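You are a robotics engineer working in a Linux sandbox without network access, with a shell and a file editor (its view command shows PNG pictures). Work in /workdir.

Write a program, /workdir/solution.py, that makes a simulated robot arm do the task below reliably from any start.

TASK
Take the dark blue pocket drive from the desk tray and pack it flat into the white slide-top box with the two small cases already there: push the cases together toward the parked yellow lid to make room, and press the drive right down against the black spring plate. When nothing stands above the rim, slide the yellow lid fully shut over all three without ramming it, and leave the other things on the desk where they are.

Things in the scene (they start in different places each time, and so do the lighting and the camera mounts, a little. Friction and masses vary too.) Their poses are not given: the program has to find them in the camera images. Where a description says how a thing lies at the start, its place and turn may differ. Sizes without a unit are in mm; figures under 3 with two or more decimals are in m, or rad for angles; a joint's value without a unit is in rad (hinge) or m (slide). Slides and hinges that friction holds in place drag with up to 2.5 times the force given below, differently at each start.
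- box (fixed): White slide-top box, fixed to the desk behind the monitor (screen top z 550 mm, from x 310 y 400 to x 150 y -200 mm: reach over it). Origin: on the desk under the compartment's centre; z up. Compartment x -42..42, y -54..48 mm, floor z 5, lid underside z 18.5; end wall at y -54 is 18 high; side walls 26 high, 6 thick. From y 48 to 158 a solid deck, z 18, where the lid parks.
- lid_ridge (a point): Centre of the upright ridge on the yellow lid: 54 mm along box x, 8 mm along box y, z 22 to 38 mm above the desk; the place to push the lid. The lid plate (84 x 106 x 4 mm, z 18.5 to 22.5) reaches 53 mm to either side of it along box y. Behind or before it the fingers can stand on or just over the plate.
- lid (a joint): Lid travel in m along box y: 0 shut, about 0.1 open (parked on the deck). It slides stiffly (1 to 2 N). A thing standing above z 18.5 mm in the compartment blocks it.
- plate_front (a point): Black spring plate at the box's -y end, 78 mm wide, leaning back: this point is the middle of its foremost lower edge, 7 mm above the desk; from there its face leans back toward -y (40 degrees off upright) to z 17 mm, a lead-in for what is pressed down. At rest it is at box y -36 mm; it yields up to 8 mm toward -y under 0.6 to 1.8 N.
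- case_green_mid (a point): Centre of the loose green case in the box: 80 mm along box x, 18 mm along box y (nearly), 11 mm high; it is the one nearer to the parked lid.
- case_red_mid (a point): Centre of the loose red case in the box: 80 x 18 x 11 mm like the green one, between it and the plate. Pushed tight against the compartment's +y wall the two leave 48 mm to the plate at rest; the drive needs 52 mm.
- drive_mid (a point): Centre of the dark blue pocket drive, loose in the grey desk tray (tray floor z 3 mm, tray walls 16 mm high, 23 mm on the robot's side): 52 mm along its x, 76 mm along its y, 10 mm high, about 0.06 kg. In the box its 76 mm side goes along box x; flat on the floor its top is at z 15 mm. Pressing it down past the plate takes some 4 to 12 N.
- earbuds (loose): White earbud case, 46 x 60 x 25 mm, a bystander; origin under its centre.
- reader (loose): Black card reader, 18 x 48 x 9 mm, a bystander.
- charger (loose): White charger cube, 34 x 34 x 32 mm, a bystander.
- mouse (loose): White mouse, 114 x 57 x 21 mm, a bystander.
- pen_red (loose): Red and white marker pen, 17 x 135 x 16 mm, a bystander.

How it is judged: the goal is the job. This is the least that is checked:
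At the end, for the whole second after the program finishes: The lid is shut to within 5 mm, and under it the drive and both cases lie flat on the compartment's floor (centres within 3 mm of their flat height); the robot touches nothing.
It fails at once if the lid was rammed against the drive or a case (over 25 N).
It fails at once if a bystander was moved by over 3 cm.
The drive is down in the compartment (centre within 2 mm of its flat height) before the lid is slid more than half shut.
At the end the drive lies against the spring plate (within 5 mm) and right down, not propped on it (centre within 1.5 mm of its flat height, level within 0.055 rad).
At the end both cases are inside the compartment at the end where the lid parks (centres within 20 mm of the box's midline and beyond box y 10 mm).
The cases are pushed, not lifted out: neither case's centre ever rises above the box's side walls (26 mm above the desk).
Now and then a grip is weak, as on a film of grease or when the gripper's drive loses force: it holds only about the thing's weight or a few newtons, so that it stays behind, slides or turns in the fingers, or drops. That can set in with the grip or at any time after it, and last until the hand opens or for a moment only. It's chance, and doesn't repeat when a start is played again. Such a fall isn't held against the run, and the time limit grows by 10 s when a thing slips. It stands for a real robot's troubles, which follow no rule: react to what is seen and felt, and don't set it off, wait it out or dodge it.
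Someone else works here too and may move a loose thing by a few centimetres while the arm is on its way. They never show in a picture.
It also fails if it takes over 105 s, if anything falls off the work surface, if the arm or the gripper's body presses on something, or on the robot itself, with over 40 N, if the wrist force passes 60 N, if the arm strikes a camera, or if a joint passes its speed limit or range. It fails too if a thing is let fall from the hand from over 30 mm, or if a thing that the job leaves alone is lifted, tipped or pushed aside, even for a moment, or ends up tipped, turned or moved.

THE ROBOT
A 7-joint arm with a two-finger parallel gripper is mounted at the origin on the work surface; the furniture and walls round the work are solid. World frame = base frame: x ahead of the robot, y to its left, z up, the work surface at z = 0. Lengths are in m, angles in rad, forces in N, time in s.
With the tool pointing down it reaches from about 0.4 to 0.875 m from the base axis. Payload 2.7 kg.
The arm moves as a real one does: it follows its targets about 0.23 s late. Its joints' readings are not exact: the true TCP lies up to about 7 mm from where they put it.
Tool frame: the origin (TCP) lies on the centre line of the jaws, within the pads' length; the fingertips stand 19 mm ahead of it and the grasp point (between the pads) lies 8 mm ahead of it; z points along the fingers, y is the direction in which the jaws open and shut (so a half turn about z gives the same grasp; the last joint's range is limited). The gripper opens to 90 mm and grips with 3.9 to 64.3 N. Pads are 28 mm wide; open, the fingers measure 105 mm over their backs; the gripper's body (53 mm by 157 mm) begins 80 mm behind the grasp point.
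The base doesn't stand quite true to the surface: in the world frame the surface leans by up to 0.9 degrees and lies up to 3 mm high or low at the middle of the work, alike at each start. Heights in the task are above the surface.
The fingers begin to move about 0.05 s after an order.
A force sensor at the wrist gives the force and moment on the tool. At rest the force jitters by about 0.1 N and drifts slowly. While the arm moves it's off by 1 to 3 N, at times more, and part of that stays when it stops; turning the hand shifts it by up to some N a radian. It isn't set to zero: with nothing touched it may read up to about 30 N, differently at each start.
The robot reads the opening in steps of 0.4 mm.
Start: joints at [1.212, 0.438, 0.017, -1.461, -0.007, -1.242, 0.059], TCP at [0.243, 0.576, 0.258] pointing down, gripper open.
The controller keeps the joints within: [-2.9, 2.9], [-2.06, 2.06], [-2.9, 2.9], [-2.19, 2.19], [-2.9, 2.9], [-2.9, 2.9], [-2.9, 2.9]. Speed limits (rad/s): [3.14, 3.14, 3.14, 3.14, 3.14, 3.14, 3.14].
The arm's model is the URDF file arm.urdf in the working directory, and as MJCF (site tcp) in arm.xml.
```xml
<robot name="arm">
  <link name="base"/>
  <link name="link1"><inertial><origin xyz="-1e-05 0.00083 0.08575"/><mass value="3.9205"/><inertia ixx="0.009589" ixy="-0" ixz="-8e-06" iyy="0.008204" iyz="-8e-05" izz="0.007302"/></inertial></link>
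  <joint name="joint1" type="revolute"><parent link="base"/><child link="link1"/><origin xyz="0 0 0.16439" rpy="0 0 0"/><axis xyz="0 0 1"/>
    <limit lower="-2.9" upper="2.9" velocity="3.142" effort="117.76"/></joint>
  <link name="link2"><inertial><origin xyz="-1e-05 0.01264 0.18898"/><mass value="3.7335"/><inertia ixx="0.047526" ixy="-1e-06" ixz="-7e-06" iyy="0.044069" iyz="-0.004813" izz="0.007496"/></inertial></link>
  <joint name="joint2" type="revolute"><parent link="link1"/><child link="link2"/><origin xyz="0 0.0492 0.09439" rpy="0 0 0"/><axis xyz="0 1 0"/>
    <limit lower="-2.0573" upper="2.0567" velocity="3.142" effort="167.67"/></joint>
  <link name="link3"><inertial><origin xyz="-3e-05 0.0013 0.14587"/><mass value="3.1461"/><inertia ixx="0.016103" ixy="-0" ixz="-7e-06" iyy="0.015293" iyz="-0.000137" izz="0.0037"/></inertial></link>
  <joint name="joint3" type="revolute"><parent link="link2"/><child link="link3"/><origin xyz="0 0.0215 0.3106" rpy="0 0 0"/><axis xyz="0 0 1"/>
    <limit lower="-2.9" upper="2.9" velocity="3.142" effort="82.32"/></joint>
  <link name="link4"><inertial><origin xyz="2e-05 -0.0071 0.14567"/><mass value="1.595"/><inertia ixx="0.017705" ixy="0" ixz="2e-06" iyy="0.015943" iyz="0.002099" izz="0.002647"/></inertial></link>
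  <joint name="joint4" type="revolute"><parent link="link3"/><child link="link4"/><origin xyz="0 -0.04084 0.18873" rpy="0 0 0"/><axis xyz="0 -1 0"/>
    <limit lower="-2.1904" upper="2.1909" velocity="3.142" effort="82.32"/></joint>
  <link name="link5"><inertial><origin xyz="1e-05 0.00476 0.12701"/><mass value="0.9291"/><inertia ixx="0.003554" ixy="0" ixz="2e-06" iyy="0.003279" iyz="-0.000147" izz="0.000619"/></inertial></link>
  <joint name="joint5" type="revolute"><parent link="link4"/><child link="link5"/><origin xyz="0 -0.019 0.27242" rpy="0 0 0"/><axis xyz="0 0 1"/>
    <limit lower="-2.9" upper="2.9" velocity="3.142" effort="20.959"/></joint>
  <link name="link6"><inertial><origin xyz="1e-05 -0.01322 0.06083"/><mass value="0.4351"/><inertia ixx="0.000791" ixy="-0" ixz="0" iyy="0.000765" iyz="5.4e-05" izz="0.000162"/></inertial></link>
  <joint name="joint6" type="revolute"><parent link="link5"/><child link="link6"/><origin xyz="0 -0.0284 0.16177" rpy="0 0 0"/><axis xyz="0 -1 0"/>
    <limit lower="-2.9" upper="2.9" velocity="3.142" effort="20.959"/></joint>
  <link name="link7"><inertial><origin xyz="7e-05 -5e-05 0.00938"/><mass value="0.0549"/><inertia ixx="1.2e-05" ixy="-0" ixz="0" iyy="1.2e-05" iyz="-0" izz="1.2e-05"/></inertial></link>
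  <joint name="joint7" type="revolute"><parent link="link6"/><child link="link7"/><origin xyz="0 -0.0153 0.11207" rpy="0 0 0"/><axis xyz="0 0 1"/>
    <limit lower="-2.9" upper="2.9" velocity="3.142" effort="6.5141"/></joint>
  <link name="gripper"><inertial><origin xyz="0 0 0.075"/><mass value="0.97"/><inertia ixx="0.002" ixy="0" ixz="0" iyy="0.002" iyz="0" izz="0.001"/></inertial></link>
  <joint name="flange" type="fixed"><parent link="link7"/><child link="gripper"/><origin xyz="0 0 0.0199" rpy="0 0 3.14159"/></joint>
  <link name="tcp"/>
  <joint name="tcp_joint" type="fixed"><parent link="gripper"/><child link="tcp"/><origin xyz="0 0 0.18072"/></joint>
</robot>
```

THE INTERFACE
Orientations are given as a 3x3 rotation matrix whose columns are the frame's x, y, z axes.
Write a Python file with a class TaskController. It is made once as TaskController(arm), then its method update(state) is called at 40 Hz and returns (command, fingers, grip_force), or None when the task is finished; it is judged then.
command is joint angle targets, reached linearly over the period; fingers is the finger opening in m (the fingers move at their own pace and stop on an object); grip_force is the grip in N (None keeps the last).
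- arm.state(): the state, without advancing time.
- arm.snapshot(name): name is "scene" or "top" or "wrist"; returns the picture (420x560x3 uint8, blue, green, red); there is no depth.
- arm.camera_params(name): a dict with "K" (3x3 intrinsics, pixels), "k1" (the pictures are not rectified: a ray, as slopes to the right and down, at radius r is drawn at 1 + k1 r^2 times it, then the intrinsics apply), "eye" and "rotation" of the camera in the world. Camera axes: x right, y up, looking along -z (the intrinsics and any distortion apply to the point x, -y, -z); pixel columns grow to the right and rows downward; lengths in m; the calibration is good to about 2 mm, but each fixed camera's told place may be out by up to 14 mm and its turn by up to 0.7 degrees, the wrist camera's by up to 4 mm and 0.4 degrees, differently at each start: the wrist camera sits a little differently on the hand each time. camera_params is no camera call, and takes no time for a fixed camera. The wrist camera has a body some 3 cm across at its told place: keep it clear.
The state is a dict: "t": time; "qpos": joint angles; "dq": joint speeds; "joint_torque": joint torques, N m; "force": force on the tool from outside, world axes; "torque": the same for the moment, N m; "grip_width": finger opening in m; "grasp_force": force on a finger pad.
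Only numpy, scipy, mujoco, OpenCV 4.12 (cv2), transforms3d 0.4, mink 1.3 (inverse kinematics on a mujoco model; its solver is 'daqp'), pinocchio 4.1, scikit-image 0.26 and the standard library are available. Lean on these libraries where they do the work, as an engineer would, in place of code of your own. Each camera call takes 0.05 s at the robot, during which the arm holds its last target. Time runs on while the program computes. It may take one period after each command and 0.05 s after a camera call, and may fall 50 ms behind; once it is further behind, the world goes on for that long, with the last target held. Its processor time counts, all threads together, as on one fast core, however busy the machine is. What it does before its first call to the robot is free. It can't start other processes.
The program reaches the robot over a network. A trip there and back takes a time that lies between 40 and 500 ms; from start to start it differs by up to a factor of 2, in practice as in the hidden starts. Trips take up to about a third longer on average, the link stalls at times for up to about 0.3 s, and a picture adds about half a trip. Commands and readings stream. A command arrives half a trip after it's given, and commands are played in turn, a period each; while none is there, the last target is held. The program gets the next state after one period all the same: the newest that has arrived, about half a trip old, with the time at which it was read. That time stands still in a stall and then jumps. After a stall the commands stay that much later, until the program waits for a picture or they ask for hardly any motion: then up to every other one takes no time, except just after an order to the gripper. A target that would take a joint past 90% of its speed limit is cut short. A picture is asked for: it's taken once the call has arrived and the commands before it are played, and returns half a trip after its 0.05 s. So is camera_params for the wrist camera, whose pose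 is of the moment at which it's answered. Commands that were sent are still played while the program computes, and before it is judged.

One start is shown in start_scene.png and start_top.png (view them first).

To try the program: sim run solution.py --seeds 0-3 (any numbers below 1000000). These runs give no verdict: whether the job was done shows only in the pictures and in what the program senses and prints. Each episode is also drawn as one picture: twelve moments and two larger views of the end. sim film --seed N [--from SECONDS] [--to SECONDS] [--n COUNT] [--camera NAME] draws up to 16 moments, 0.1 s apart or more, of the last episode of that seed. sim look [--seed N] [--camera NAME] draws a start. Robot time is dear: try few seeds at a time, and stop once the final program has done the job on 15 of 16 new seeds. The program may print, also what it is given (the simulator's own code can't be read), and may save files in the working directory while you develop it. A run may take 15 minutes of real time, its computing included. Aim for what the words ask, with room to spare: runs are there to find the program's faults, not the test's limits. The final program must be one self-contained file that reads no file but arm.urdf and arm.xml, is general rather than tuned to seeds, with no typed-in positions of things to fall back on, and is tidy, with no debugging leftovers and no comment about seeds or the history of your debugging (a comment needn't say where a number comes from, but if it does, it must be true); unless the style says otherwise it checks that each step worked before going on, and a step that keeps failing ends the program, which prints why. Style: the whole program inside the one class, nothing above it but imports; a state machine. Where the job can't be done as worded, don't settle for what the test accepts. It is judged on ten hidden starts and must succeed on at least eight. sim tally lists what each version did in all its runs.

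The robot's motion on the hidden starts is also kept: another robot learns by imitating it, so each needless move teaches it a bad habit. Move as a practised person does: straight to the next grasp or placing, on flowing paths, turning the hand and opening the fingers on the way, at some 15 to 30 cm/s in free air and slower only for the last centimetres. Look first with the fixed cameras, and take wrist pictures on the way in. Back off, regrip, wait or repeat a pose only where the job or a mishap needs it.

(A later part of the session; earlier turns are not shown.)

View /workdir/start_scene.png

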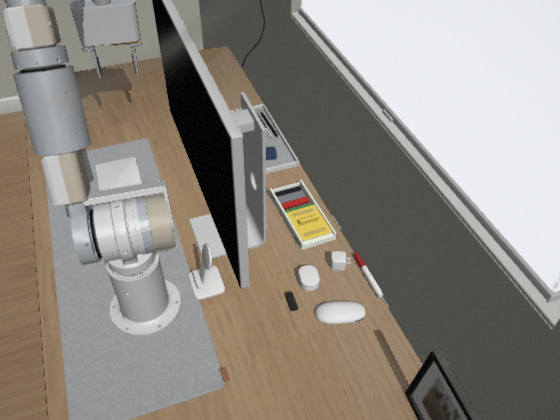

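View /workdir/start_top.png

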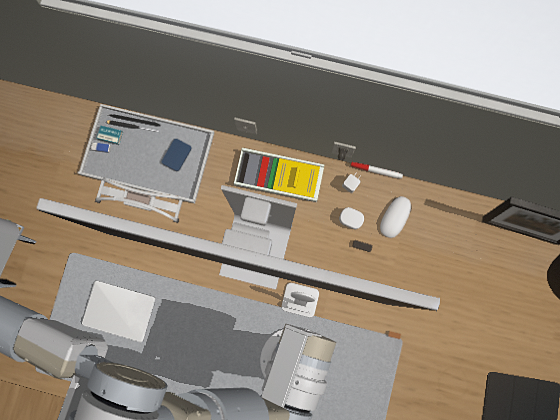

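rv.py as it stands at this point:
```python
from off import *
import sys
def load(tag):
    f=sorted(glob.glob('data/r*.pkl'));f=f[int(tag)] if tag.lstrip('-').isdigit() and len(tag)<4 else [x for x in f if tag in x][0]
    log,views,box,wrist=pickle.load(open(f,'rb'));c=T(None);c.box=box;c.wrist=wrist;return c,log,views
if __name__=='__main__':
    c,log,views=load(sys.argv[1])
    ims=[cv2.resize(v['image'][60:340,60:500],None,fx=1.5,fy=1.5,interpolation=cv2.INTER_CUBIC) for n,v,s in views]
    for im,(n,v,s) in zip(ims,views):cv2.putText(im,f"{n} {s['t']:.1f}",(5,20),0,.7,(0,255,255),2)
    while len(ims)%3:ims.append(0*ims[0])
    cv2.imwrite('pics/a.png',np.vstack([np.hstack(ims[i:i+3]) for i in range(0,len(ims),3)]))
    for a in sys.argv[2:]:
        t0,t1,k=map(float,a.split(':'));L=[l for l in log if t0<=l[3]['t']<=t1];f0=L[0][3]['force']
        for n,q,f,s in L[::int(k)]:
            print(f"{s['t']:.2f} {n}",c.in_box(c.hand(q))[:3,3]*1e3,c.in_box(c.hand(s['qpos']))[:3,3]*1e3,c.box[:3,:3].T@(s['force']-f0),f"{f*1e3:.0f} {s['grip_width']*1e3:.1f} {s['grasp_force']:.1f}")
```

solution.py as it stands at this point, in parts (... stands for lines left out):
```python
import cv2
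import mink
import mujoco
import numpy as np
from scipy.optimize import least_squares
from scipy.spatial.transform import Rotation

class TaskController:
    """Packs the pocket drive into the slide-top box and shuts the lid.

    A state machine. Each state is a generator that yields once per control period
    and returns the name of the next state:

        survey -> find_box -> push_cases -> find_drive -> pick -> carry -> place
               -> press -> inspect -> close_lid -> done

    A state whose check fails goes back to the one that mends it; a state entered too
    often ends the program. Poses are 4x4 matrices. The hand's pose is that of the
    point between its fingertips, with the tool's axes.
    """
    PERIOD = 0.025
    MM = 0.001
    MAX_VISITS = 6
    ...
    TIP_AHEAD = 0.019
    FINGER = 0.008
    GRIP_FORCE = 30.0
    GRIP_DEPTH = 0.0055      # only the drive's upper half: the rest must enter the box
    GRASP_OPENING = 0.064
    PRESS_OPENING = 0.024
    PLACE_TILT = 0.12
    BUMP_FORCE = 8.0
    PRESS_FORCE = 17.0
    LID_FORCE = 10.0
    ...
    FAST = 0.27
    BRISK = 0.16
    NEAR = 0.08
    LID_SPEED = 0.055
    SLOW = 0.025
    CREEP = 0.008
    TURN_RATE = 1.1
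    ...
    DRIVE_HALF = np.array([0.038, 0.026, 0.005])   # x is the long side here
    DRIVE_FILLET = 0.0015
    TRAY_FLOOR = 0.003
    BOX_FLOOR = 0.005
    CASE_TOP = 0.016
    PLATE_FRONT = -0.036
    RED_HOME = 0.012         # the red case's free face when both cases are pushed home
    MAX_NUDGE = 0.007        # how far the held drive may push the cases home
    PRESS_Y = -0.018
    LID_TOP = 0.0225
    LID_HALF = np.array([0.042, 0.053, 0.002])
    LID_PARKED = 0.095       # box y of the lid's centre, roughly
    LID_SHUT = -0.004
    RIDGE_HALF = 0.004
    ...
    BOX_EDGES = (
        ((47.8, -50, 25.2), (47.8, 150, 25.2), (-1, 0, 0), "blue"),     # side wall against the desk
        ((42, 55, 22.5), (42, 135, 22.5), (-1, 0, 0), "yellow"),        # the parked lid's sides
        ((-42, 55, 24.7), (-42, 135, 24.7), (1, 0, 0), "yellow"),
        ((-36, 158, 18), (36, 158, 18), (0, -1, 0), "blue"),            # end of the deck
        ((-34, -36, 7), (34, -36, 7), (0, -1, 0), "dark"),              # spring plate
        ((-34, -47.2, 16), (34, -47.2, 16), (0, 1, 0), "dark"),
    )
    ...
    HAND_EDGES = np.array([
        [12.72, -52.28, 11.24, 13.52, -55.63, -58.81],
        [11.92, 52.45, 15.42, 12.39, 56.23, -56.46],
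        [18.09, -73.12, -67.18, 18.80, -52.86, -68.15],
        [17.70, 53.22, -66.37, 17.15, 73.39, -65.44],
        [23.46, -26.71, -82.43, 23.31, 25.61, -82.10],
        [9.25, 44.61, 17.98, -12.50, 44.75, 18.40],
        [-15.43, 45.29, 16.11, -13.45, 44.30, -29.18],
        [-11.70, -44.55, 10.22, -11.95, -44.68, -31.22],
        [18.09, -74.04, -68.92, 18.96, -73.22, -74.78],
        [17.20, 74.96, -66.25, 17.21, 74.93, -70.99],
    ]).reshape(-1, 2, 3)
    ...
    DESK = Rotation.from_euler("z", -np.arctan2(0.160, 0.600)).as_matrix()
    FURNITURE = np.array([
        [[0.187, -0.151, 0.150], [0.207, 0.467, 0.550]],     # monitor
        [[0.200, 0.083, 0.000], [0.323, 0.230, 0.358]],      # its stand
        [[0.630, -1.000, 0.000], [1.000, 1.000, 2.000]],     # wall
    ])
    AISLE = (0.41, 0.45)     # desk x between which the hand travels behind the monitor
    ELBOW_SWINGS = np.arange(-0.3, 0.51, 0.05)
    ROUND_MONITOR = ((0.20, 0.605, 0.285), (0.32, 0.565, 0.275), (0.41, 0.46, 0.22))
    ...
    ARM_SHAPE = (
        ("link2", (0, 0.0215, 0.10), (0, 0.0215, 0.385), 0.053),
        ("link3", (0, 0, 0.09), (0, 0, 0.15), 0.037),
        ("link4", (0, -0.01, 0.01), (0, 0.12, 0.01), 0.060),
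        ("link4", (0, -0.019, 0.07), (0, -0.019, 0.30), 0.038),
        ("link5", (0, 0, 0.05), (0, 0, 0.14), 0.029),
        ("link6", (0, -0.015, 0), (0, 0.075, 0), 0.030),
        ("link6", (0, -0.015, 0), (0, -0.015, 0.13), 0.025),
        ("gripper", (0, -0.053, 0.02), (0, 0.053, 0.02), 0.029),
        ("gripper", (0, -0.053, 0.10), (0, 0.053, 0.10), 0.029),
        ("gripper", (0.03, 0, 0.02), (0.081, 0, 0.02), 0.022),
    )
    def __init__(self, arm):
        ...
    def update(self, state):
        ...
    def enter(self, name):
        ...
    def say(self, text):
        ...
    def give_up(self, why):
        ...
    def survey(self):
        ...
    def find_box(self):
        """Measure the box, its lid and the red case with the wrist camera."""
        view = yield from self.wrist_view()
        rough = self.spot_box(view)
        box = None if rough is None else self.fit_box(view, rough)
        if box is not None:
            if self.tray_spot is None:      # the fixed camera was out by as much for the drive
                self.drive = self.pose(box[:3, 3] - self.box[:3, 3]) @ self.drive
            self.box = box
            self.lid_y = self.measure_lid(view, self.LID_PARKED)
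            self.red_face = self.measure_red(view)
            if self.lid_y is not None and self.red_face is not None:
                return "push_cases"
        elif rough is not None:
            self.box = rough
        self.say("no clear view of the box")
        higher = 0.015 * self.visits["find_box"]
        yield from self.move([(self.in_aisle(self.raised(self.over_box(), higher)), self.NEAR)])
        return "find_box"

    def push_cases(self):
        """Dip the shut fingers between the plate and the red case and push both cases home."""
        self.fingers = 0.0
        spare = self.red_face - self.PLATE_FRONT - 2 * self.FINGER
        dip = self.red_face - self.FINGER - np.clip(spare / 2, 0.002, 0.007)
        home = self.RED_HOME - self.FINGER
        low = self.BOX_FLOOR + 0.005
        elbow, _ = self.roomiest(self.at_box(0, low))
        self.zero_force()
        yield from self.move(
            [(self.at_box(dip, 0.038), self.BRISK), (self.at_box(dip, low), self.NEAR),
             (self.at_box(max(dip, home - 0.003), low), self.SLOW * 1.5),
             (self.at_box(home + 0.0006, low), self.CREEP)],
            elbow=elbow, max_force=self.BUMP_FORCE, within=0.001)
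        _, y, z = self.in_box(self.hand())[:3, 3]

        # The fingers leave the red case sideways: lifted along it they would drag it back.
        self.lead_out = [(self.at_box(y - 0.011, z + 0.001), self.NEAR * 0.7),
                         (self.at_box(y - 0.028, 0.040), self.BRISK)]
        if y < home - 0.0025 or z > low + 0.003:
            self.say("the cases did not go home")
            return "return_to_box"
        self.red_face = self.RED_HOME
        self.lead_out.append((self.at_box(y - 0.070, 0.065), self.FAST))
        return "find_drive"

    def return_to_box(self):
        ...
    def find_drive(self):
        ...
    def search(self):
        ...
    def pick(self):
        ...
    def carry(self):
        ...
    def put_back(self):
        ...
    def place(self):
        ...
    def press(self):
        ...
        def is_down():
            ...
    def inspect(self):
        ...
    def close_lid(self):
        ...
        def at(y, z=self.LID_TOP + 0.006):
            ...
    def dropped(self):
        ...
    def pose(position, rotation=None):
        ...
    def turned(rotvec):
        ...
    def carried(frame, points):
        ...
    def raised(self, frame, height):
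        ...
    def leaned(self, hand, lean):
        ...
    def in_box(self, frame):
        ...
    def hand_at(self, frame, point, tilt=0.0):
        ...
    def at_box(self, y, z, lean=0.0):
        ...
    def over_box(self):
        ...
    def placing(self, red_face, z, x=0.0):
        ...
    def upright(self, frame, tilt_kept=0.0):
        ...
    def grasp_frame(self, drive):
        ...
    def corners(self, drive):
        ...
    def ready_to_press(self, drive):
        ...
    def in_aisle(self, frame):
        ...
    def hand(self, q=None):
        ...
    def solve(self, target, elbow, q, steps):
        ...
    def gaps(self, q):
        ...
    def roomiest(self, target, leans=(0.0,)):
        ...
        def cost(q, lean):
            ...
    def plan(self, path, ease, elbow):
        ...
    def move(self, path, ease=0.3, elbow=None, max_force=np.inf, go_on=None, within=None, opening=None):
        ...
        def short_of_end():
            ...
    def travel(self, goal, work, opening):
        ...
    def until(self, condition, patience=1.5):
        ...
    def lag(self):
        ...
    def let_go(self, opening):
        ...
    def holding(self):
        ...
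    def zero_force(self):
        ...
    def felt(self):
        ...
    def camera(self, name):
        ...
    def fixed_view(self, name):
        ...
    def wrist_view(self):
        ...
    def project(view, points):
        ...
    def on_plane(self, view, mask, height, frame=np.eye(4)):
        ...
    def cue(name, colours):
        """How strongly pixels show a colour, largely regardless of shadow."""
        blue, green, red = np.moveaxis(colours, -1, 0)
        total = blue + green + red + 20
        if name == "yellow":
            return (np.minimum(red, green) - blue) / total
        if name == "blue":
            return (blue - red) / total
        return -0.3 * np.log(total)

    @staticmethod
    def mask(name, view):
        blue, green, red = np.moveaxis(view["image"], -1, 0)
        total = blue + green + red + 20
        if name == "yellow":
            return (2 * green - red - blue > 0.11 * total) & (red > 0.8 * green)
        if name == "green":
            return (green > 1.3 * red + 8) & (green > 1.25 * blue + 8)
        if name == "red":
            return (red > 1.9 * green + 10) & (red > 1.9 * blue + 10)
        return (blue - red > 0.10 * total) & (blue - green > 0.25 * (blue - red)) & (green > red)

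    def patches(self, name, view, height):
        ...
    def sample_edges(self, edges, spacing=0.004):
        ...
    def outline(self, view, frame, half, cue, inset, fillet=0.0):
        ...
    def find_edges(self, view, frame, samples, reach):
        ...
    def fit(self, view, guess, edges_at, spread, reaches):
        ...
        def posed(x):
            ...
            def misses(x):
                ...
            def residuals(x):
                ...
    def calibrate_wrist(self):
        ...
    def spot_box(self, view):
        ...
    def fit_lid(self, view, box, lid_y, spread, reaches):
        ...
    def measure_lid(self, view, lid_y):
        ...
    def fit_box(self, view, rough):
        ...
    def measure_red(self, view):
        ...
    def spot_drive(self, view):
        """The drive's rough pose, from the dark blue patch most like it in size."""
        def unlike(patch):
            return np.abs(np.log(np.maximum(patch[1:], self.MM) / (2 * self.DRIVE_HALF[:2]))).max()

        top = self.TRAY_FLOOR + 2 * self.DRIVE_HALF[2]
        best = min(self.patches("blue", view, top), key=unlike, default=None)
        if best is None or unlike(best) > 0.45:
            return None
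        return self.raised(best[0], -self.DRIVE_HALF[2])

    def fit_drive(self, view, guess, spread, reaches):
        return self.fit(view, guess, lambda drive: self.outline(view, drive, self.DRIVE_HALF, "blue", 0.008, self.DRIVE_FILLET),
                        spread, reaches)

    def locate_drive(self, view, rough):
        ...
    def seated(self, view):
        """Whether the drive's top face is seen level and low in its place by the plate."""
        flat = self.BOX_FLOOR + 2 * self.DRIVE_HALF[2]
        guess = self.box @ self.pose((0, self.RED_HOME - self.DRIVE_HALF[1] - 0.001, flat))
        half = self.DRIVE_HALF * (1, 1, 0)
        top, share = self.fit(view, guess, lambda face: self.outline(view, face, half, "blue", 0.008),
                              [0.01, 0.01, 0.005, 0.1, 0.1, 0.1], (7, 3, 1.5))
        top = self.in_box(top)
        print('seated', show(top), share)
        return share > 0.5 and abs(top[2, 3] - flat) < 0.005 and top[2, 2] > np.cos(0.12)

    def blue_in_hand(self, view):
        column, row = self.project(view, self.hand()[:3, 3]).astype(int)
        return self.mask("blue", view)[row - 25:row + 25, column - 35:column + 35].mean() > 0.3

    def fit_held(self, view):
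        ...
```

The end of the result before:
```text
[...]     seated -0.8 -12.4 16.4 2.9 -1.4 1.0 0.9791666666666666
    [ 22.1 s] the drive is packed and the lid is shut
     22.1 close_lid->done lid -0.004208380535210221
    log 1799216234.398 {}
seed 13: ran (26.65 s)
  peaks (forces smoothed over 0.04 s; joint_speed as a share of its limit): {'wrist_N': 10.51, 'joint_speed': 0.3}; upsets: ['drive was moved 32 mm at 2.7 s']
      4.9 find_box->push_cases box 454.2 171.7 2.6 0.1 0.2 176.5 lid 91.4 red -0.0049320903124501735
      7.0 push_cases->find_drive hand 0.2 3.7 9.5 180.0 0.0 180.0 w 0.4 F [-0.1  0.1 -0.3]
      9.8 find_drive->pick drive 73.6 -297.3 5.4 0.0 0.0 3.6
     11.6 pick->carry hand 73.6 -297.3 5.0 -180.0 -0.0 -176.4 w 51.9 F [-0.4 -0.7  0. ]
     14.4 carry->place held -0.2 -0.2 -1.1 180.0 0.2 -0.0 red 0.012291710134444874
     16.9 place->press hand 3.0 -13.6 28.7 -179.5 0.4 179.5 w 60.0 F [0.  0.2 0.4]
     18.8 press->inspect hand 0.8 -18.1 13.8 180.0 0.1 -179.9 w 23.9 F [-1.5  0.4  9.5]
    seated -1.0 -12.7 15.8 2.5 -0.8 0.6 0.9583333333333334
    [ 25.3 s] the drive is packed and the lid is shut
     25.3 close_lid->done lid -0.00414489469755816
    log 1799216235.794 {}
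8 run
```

```bash
cd /workdir; cat > o7.py <<'E'
from rv import *
ims=[]
for tag in sys.argv[1:]:
    c,log,views=load(tag);spy(c)
    for n,v,s in views:
        if n=='carry':
            v=dict(v,image=v['image'].astype('f4'));c.state=s
            print(tag,show(c.fit_held(v)[0]),per_edge(c.last[-1]))
            v['image']=255*(v['image']/255)**.6
            ims.append(over(v,c.last[-1:],5)[860:1700,1050:1750])
cv2.imwrite('pics/a.png',np.vstack([np.hstack(ims[i:i+3]) for i in (0,3)]))
E
python o7.py 210.683 234.398 232.394 210.718 102.084 210.676
```

View /workdir/pics/a.png

```text
210.683 [  -3.12   -0.05    1.59 -179.99    3.21    0.  ]  0.01(9/9) -0.10(1/9) -0.04(15/15) -0.06(15/15) share 0.77 22ms
234.398 [   0.44   -0.23   -2.57 -180.      1.81   -0.04] -0.06(9/9)  0.00(9/9)  0.15(15/15)  0.29(15/15) share 0.88 19ms
232.394 [  0.19  -0.    -1.97 179.99   1.53   0.07] -0.02(9/9) -0.05(9/9)  0.45(15/15)  0.06(15/15) share 0.83 25ms
210.718 [  0.18  -0.06  -1.62 179.98   0.76   0.07] -0.01(9/9)  0.04(9/9)  0.47(15/15) -0.04(15/15) share 0.92 18ms
102.084 [  -1.64   -0.19    0.45 -180.     -0.22   -0.07] -0.03(9/9) -0.02(9/9)  0.06(15/15) -0.02(15/15) share 0.94 18ms
210.676 [  -0.53   -0.27   -0.24 -180.     -0.05   -0.06] -0.03(9/9)  0.06(9/9) -0.18(15/15)  0.03(15/15) share 0.92 29ms
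```

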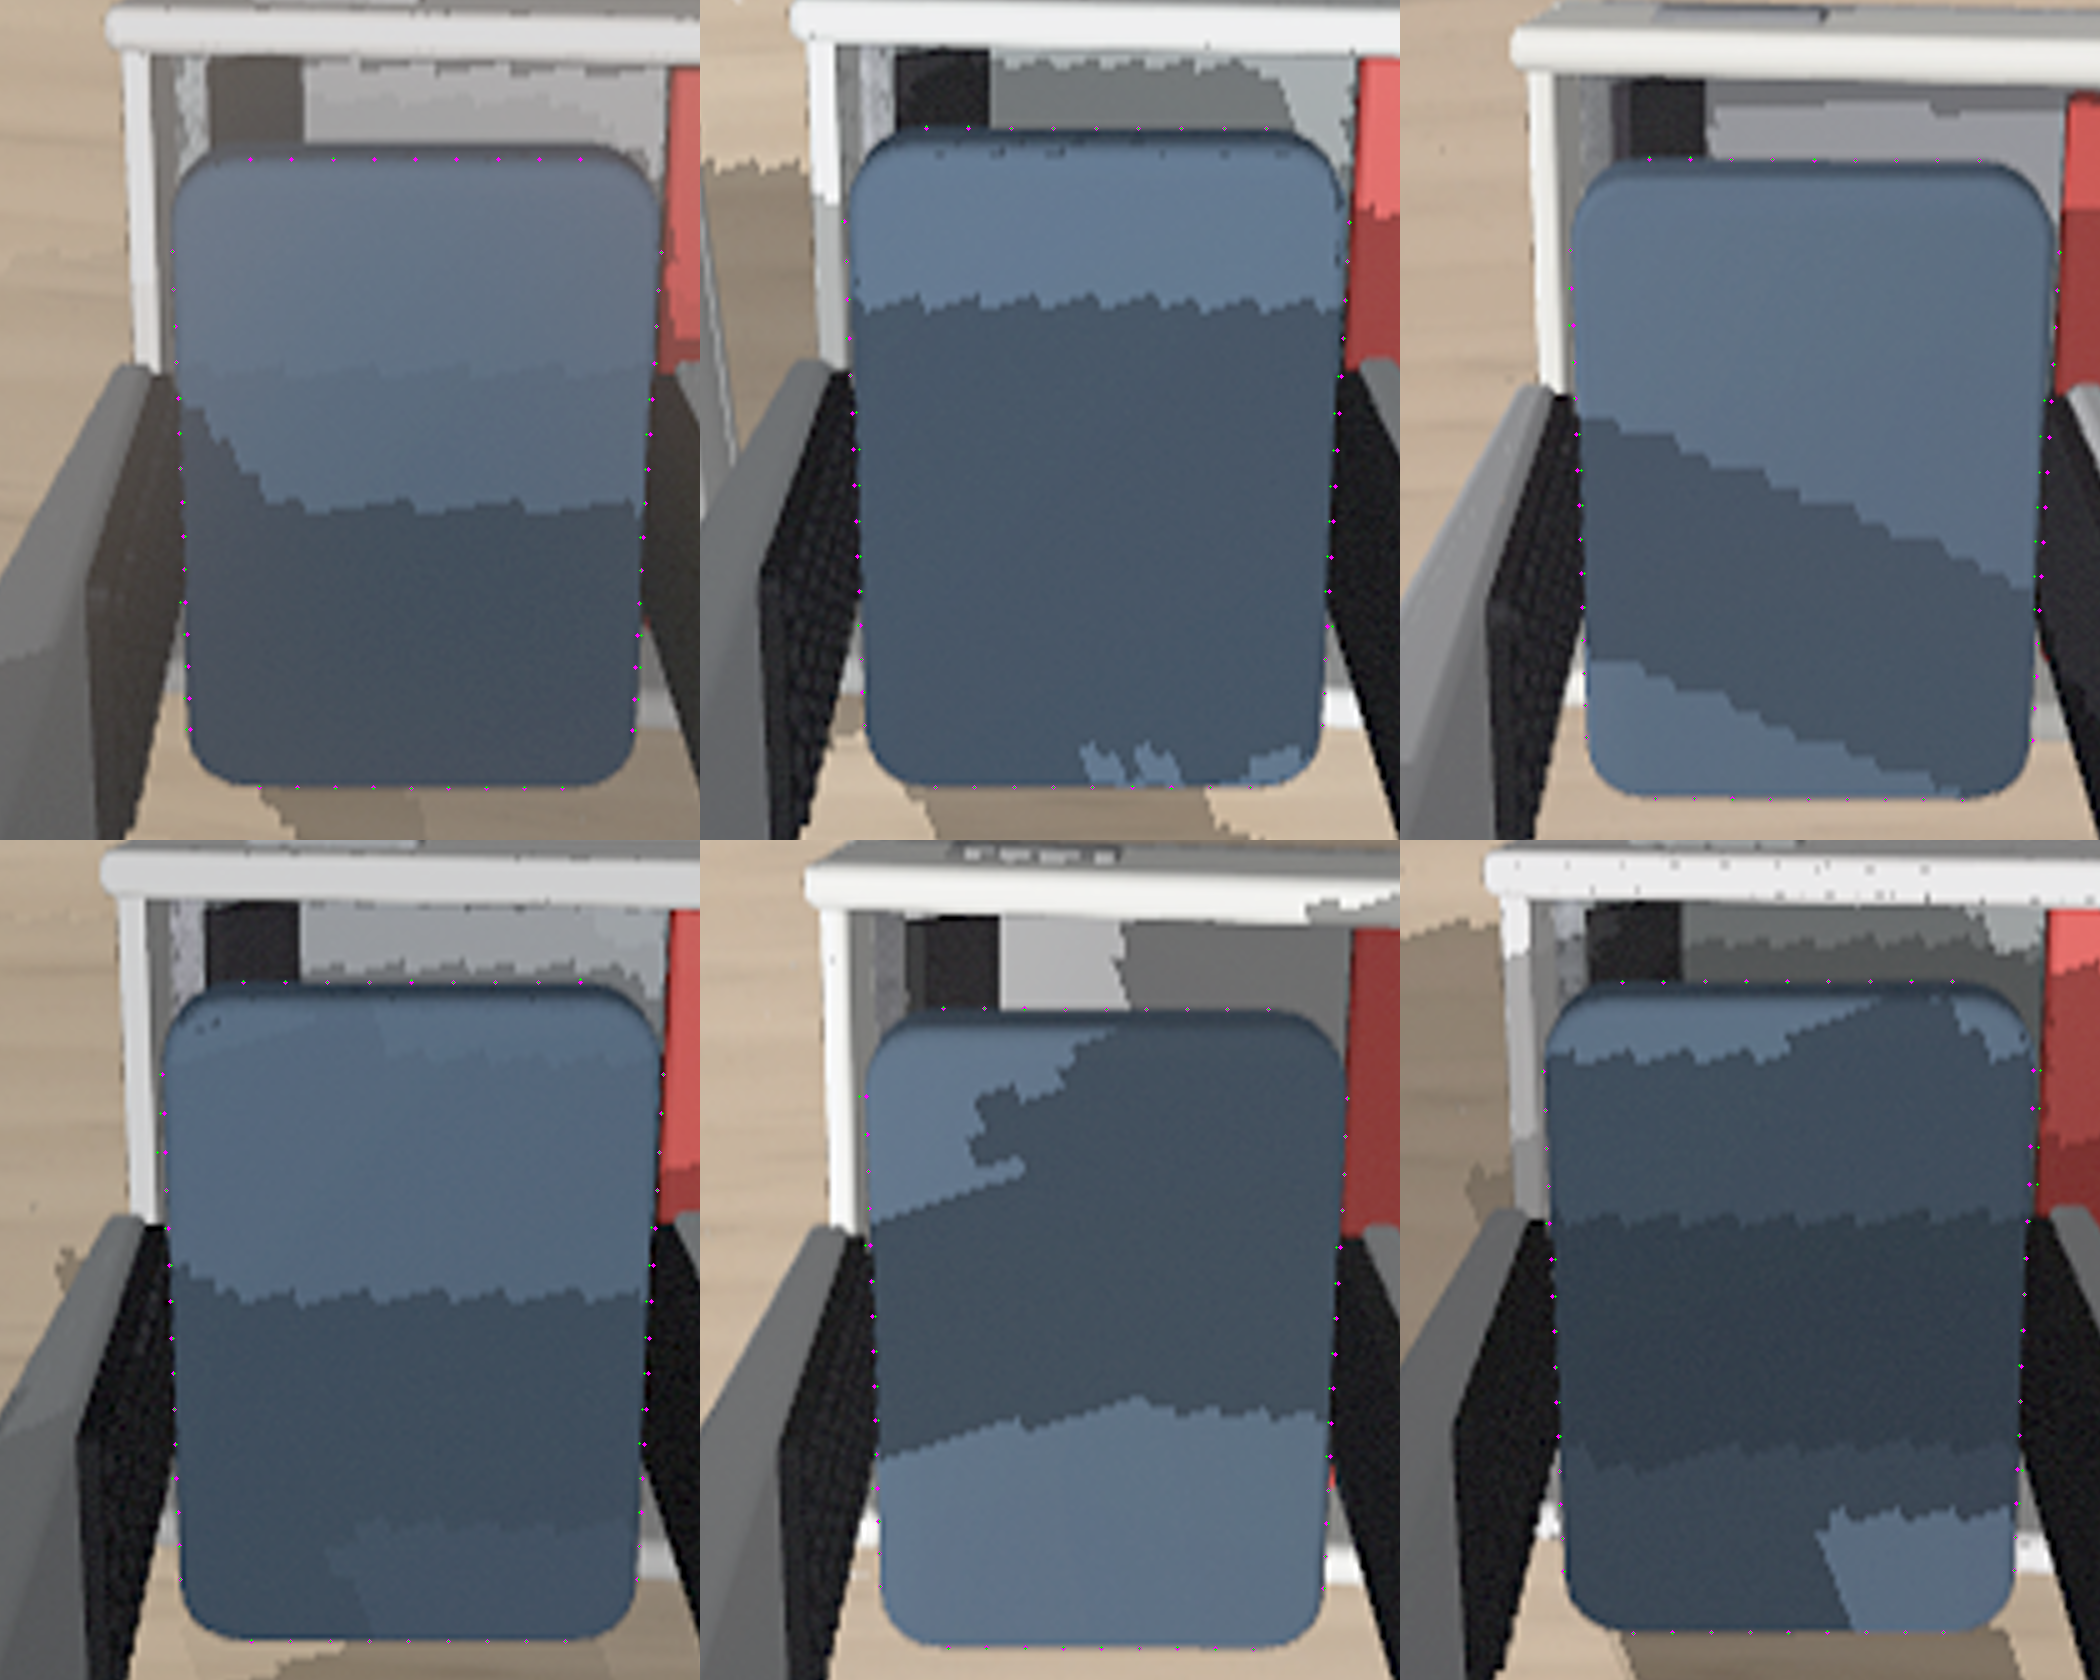

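```bash
cd /workdir; python - <<'E'
s=open('solution.py').read()
def R(a,b):
    global s
    assert s.count(a)==1,a
    s=s.replace(a,b)
R('''        if name == "blue":
            return (blue - red) / total
''','''        if name == "blue":
            return (blue - red) / total
        if name == "dark blue":
            return (blue - red) / total - 0.05 * np.log(total)
''')
R('self.DRIVE_HALF, "blue", 0.008','self.DRIVE_HALF, "dark blue", 0.008')
R('half, "blue", 0.008','half, "dark blue", 0.008')
R('''        return (blue - red > 0.10 * total) & (blue - green > 0.25 * (blue - red)) & (green > red)
''','''        least = 0.10 if name == "blue" else 0.045       # glare leaves the drive only faintly blue
        return (blue - red > least * total) & (blue - green > 0.25 * (blue - red)) & (green > red - 2)
''')
R('best = min(self.patches("blue", view, top), key=unlike, default=None)','patches = self.patches("blue", view, top) + self.patches("faint blue", view, top)\n        best = min(patches, key=unlike, default=None)')
R('self.mask("blue", view)[row','self.mask("faint blue", view)[row')
open('solution.py','w').write(s)
E
cat > o8.py <<'E'
from rv import *
import solution; solution.show=show
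ims=[]
for f in sorted(glob.glob('data/r*.pkl'))[1:]:
    c,log,views=load(f[6:-4]);spy(c);o=f[-11:-4]
    for n,v,s in views:
        v=dict(v,image=v['image'].astype('f4'));c.state=s
        if n=='carry':o+=' | held '+show(c.fit_held(v)[0])+f' {c.last[-1][5][1]:.2f}'
        if n=='find_drive':
            r=c.spot_drive(v);d=c.locate_drive(v,r);o+=' '+str(c.in_box(d)[:3,3]*1e3)+str((d-r)[:2,3]*1e3)+f' tilt {np.degrees(np.arccos(c.last[-2][5][0][2,2])):.1f} {c.last[-1][5][1]:.2f}'
            ims.append(v['image'][100:340,160:420].astype('u1'))
    print(o)
cv2.imwrite('pics/a.png',np.vstack([np.hstack(ims[i:i+6]) for i in (0,6)]))
E
python o8.py
cat > faulttail.py <<'E'

import os
Dev = TaskController
class TaskController(Dev):
    def __init__(s, arm):
        super().__init__(arm)
        for k,f in enumerate(FAULTS):
            try: os.close(os.open(f'data/lock{k}',os.O_CREAT|os.O_EXCL)); break
            except FileExistsError: pass
        s.fault=f; s.n=None; print('FAULT',f)
    def update(s, st):
        r=super().update(st); kind,val=s.fault
        if r and s.n is None and s.phase in('carry','place'):
            h=s.in_box(s.hand(s.q))[:3,3]
            if (kind=='lift' and s.phase=='carry') or (kind=='y' and h[1]>val) or (kind=='z' and s.phase=='place' and h[2]<val): s.n=0
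        if r and s.n is not None:
            s.n+=1
            if s.n<(22 if kind=='lift' else 8): r=(r[0],.0545,r[2])
        return r
    def push_cases(s):
        if s.fault[0]=='short' and s.visits['push_cases']==1: s.RED_HOME=.012-s.fault[1]
        r=yield from super().push_cases()
        s.RED_HOME=.012; return r
    def grasp_frame(s, d):
        g=super().grasp_frame(d)
        if s.fault[0]=='pitch' and s.visits['pick']==1: g=g@s.pose((.005,0,.002),s.turned((0,s.fault[1],0)))
        return g
E
cat > fault.sh <<'E'
rm -f data/lock*; (cat solution.py devtail.py; echo "FAULTS=$2"; cat faulttail.py) > devf.py; sim run devf.py --seeds $1 | grep -v -e printed -e survey -e 'inspect->close' -e 'box->push' -e 'cases->find_d'
E
sh fault.sh 14-19 "[('lift',0),('y',-.13),('y',-.085),('y',-.05),('z',.045),('short',.005)]"
```

```text
024.695 [  58.04 -312.56   10.42][-1.96  0.13] tilt 1.5 1.00 | held [   0.46   -0.1    -1.25 -179.98    1.25    0.09] 0.88
101.870 [ -31.94 -226.52   11.72][-1.83  0.92] tilt 1.5 1.00 | held [  -0.02   -0.24   -0.86 -179.98   -0.32   -0.13] 0.94
101.964 [  36.77 -206.57    9.27][-1.78 -0.6 ] tilt 1.2 1.00 | held [  -0.11   -0.11   -0.53 -179.98    0.43    0.  ] 0.94
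102.084 [  52.08 -349.11    7.17][-1.54 -0.73] tilt 1.1 1.00 | held [  -1.63   -0.18    0.43 -179.99   -0.22   -0.08] 0.96
102.122 [  29.98 -336.54    7.92][-2.48 -0.3 ] tilt 0.9 0.85 | held [   1.2     0.04   -2.46 -179.97    1.63    0.03] 0.85
210.676 [  39.11 -265.41    6.52][-1.6  -0.19] tilt 1.2 1.00 | held [ -0.42  -0.27  -0.48 180.     0.1   -0.03] 0.90
210.683 [   9.43 -188.14    6.23][-2.23 -0.15] tilt 1.5 1.00 | held [  -1.32   -0.05    0.67 -180.      0.24    0.01] 0.88
210.718 [  23.96 -246.5     5.63][-2.26  0.51] tilt 2.2 1.00 | held [  0.24  -0.07  -1.79 179.98   0.93   0.06] 0.90
210.809 [   3.76 -193.99    6.26][-2.11  0.47] tilt 1.4 0.94 | held [ -0.33  -0.33  -0.99 179.99   0.27  -0.1 ] 0.88
231.720 [  35.11 -195.01    6.87][-1.97 -0.06] tilt 1.0 1.00 | held [ -0.38  -0.26  -0.76 180.     0.64  -0.03] 0.90
232.394 [  37.22 -253.83    7.02][-1.77 -0.75] tilt 1.0 1.00 | held [  0.13  -0.02  -1.79 179.99   1.37   0.07] 0.83
234.398 [  13.98 -166.42    6.05][-2.11  0.42] tilt 1.8 1.00 | held [  0.51  -0.25  -2.82 180.     2.05  -0.06] 0.85
235.794 [  73.6  -297.29    5.39][-2.31 -0.56] tilt 0.9 0.85 | held [ -0.19  -0.18  -1.16 179.98   0.3   -0.03] 0.98
seed 14: ran (29.72 s, 0.08 s of it while the program computed)
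  peaks (forces smoothed over 0.04 s; joint_speed as a share of its limit): {'wrist_N': 8.92, 'joint_speed': 0.39}
    FAULT ('lift', 0)
      9.1 find_drive->pick drive 8.8 -238.6 6.1 0.0 0.0 -23.5
     10.8 pick->carry hand 8.7 -238.7 5.8 -180.0 -0.0 156.5 w 53.0 F [ 0.  -0.2  0.2]
    [ 12.0 s] lost the drive
     12.0 carry->find_drive held None red 0.012
     13.7 find_drive->pick drive 10.0 -236.3 6.1 -0.0 0.0 -23.2
     15.4 pick->carry hand 9.7 -236.5 5.9 -180.0 2.8 156.8 w 53.0 F [-0.4 -0.7 -0. ]
     17.9 carry->place held -0.0 -0.1 -1.0 180.0 3.4 -0.0 red 0.012698066537168944
     20.2 place->press hand 3.2 -14.1 28.8 -179.2 0.5 179.5 w 60.0 F [ 0.7 -0.8  0.7]
     22.2 press->inspect hand 0.4 -17.9 13.9 180.0 0.1 -180.0 w 23.9 F [-1.4  1.1  8.1]
    seated -0.6 -12.8 14.7 1.8 -0.9 0.5 1.0
    [ 28.4 s] the drive is packed and the lid is shut
     28.4 close_lid->done lid -0.0038921607593581375
    log 1799216324.522 {'find_drive': 2, 'pick': 2, 'carry': 2}
seed 15: ran (30.18 s, 0.13 s of it while the program computed)
  peaks (forces smoothed over 0.04 s; joint_speed as a share of its limit): {'wrist_N': 9.25, 'joint_speed': 0.44}
    FAULT ('y', -0.085)
      8.6 find_drive->pick drive 42.0 -192.1 6.2 0.0 0.0 -18.4
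     10.5 pick->carry hand 42.0 -192.1 5.9 -180.0 -0.0 161.6 w 51.5 F [ 0.  -0.2 -0. ]
    [ 12.8 s] lost the drive
     12.8 carry->find_drive held None red 0.012
    [ 14.3 s] no clear view of the drive
     14.3 find_drive->find_drive drive 19.8 -122.0 12.5 15.4 -0.1 6.4
     15.4 find_drive->pick drive 18.7 -121.9 14.1 15.1 0.7 6.5
     17.2 pick->carry hand 18.6 -122.2 15.3 165.7 -0.6 -173.5 w 51.2 F [-0.3  0.   0.4]
     18.9 carry->place held -0.5 -0.3 0.9 180.0 0.5 -0.1 red 0.012516649906837587
     21.0 place->press hand 1.3 -13.8 28.7 -178.0 0.3 179.5 w 60.0 F [1.1 0.8 0.8]
     22.8 press->inspect hand 0.7 -17.6 13.9 179.9 0.1 -180.0 w 23.9 F [-2.2 -0.1  7.5]
    seated -0.7 -12.4 16.3 2.7 -1.7 1.0 0.9791666666666666
    [ 28.8 s] the drive is packed and the lid is shut
     28.8 close_lid->done lid -0.004317828199643714
    log 1799216324.606 {'find_drive': 3, 'pick': 2, 'carry': 2}
seed 16: ran (26.88 s, 0.18 s of it while the program computed)
  peaks (forces smoothed over 0.04 s; joint_speed as a share of its limit): {'wrist_N': 57.08, 'joint_speed': 0.25}; upsets: ['drive was moved 20 mm at 2.6 s']
    FAULT ('y', -0.05)
      9.3 find_drive->pick drive 6.1 -232.5 7.0 -0.0 0.0 11.0
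     11.1 pick->carry hand 5.5 -233.1 7.1 -179.9 -0.1 -169.0 w 51.5 F [-0.   0.2 -0. ]
    [ 13.4 s] lost the drive
     13.4 carry->find_drive held None red 0.012
     14.9 find_drive->pick drive 2.9 -80.2 12.9 22.8 0.3 0.3
    [ 16.0 s] the fingers met something
     16.0 pick->find_drive hand 5.4 -85.0 24.0 166.1 0.1 -179.4 w 64.0 F [-6.1  5.6 26.5]
     17.3 find_drive->pick drive 3.3 -80.6 13.3 21.8 0.4 0.2
    [ 18.4 s] the fingers met something
     18.4 pick->find_drive hand 3.4 -81.1 24.0 166.0 -0.2 180.0 w 64.0 F [-6.5  1.8 29.3]
     19.7 find_drive->pick drive 3.0 -79.9 13.3 21.8 0.5 0.1
    [ 20.8 s] the fingers met something
     20.8 pick->find_drive hand 3.2 -80.6 23.9 166.0 -0.2 179.9 w 64.0 F [-7.8  2.1 31.4]
     22.0 find_drive->pick drive 2.8 -79.9 13.3 21.7 0.3 0.0
    [ 23.1 s] the fingers met something
     23.1 pick->find_drive hand 4.2 -82.1 24.0 166.1 -0.0 179.9 w 64.0 F [-4.9  3.3 23.2]
     24.4 find_drive->pick drive 3.0 -80.9 13.6 22.3 0.7 0.2
    [ 25.4 s] the fingers met something
     25.4 pick->find_drive hand 3.3 -81.3 24.1 166.0 -0.4 179.9 w 64.0 F [-5.7  1.2 23.7]
    [ 25.4 s] giving up: step 'find_drive' keeps failing
    log 1799216324.698 {'find_drive': 7, 'pick': 6}
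seed 17: ran (29.33 s, 0.05 s of it while the program computed)
  peaks (forces smoothed over 0.04 s; joint_speed as a share of its limit): {'wrist_N': 12.08, 'joint_speed': 0.21}
    FAULT ('y', -0.13)
      9.0 find_drive->pick drive 32.4 -190.8 7.0 0.0 -0.0 -162.0
     10.7 pick->carry hand 32.3 -190.9 6.7 -180.0 -0.1 -162.0 w 53.0 F [ 0.2 -0.5  0.5]
    [ 12.3 s] lost the drive
     12.3 carry->find_drive held None red 0.012
     13.9 find_drive->pick drive 27.2 -152.1 7.0 0.0 0.0 13.2
     15.8 pick->carry hand 28.0 -152.9 6.6 -180.0 -0.0 -166.7 w 53.0 F [-0.3 -0.1  0.3]
     17.9 carry->place held 0.2 -0.2 0.3 180.0 -0.6 -0.0 red 0.012767358526446117
     20.2 place->press hand 1.8 -14.0 29.3 -178.2 0.3 179.5 w 60.0 F [ 0.8 -0.6  0.2]
     21.9 press->inspect hand 0.7 -17.6 14.1 179.9 0.1 -180.0 w 23.9 F [-2.6  0.8 12. ]
    seated -0.9 -12.8 15.3 2.0 -1.5 0.7 0.9791666666666666
    [ 28.0 s] the drive is packed and the lid is shut
     28.0 close_lid->done lid -0.0038849999337303154
    log 1799216324.604 {'find_drive': 2, 'pick': 2, 'carry': 2}
seed 18: ran (25.42 s, 0.1 s of it while the program computed)
  peaks (forces smoothed over 0.04 s; joint_speed as a share of its limit): {'wrist_N': 11.58, 'joint_speed': 0.22}; upsets: ['drive was moved 35 mm at 3.0 s']
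    FAULT ('z', 0.045)
      9.3 find_drive->pick drive 48.7 -292.5 6.8 -0.0 -0.0 -153.5
     11.0 pick->carry hand 48.3 -292.9 6.8 -180.0 -0.1 -153.5 w 51.5 F [ 0.   0.1 -0.2]
     13.5 carry->place held -0.7 -0.1 -0.9 -180.0 1.2 0.0 red 0.01213535438725861
    [ 14.5 s] lost the drive
     14.5 place->find_drive hand -0.7 -16.0 28.3 -173.1 -0.0 180.0 w 40.1 F [ 0.  -0.4  0.5]
     15.9 find_drive->press drive -0.9 -15.0 13.0 -4.1 0.0 0.1
     18.1 press->inspect hand 0.1 -17.9 14.2 180.0 0.0 -180.0 w 23.9 F [-0.6  1.   9.1]
    seated -0.7 -12.7 15.5 2.4 -0.9 0.7 1.0
    [ 24.1 s] the drive is packed and the lid is shut
     24.1 close_lid->done lid -0.003987993020261704
    log 1799216348.184 {'find_drive': 2}
seed 19: ran (24.32 s, 0.12 s of it while the program computed)
  peaks (forces smoothed over 0.04 s; joint_speed as a share of its limit): {'wrist_N': 8.47, 'joint_speed': 0.31}
    FAULT ('short', 0.005)
      8.5 find_drive->pick drive 55.4 -172.8 7.0 0.0 -0.0 0.4
     10.3 pick->carry hand 55.3 -172.8 6.6 180.0 -0.0 -179.6 w 51.5 F [-0.1 -0.1  0.6]
     12.4 carry->place held -0.6 -0.2 0.2 180.0 0.2 -0.0 red 0.009367401813060585
     15.0 place->press hand 0.8 -13.8 29.9 -177.9 0.2 179.5 w 60.0 F [0.2 0.6 1.3]
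     17.0 press->inspect hand 0.5 -17.7 13.9 179.9 0.0 -180.0 w 23.9 F [-1.2 -0.5  6.4]
    seated -0.2 -12.5 15.9 2.8 -1.5 1.0 0.9583333333333334
    [ 22.9 s] the drive is packed and the lid is shut
     22.9 close_lid->done lid -0.004089201083934402
    log 1799216349.459 {}
seed 14 drawn, picture: /workdir/pics/film_27_14.png
seed 15 drawn, picture: /workdir/pics/film_27_15.png
seed 16 drawn, picture: /workdir/pics/film_27_16.png
seed 17 drawn, picture: /workdir/pics/film_27_17.png
seed 18 drawn, picture: /workdir/pics/film_27_18.png
seed 19 drawn, picture: /workdir/pics/film_27_19.png
6 run
```

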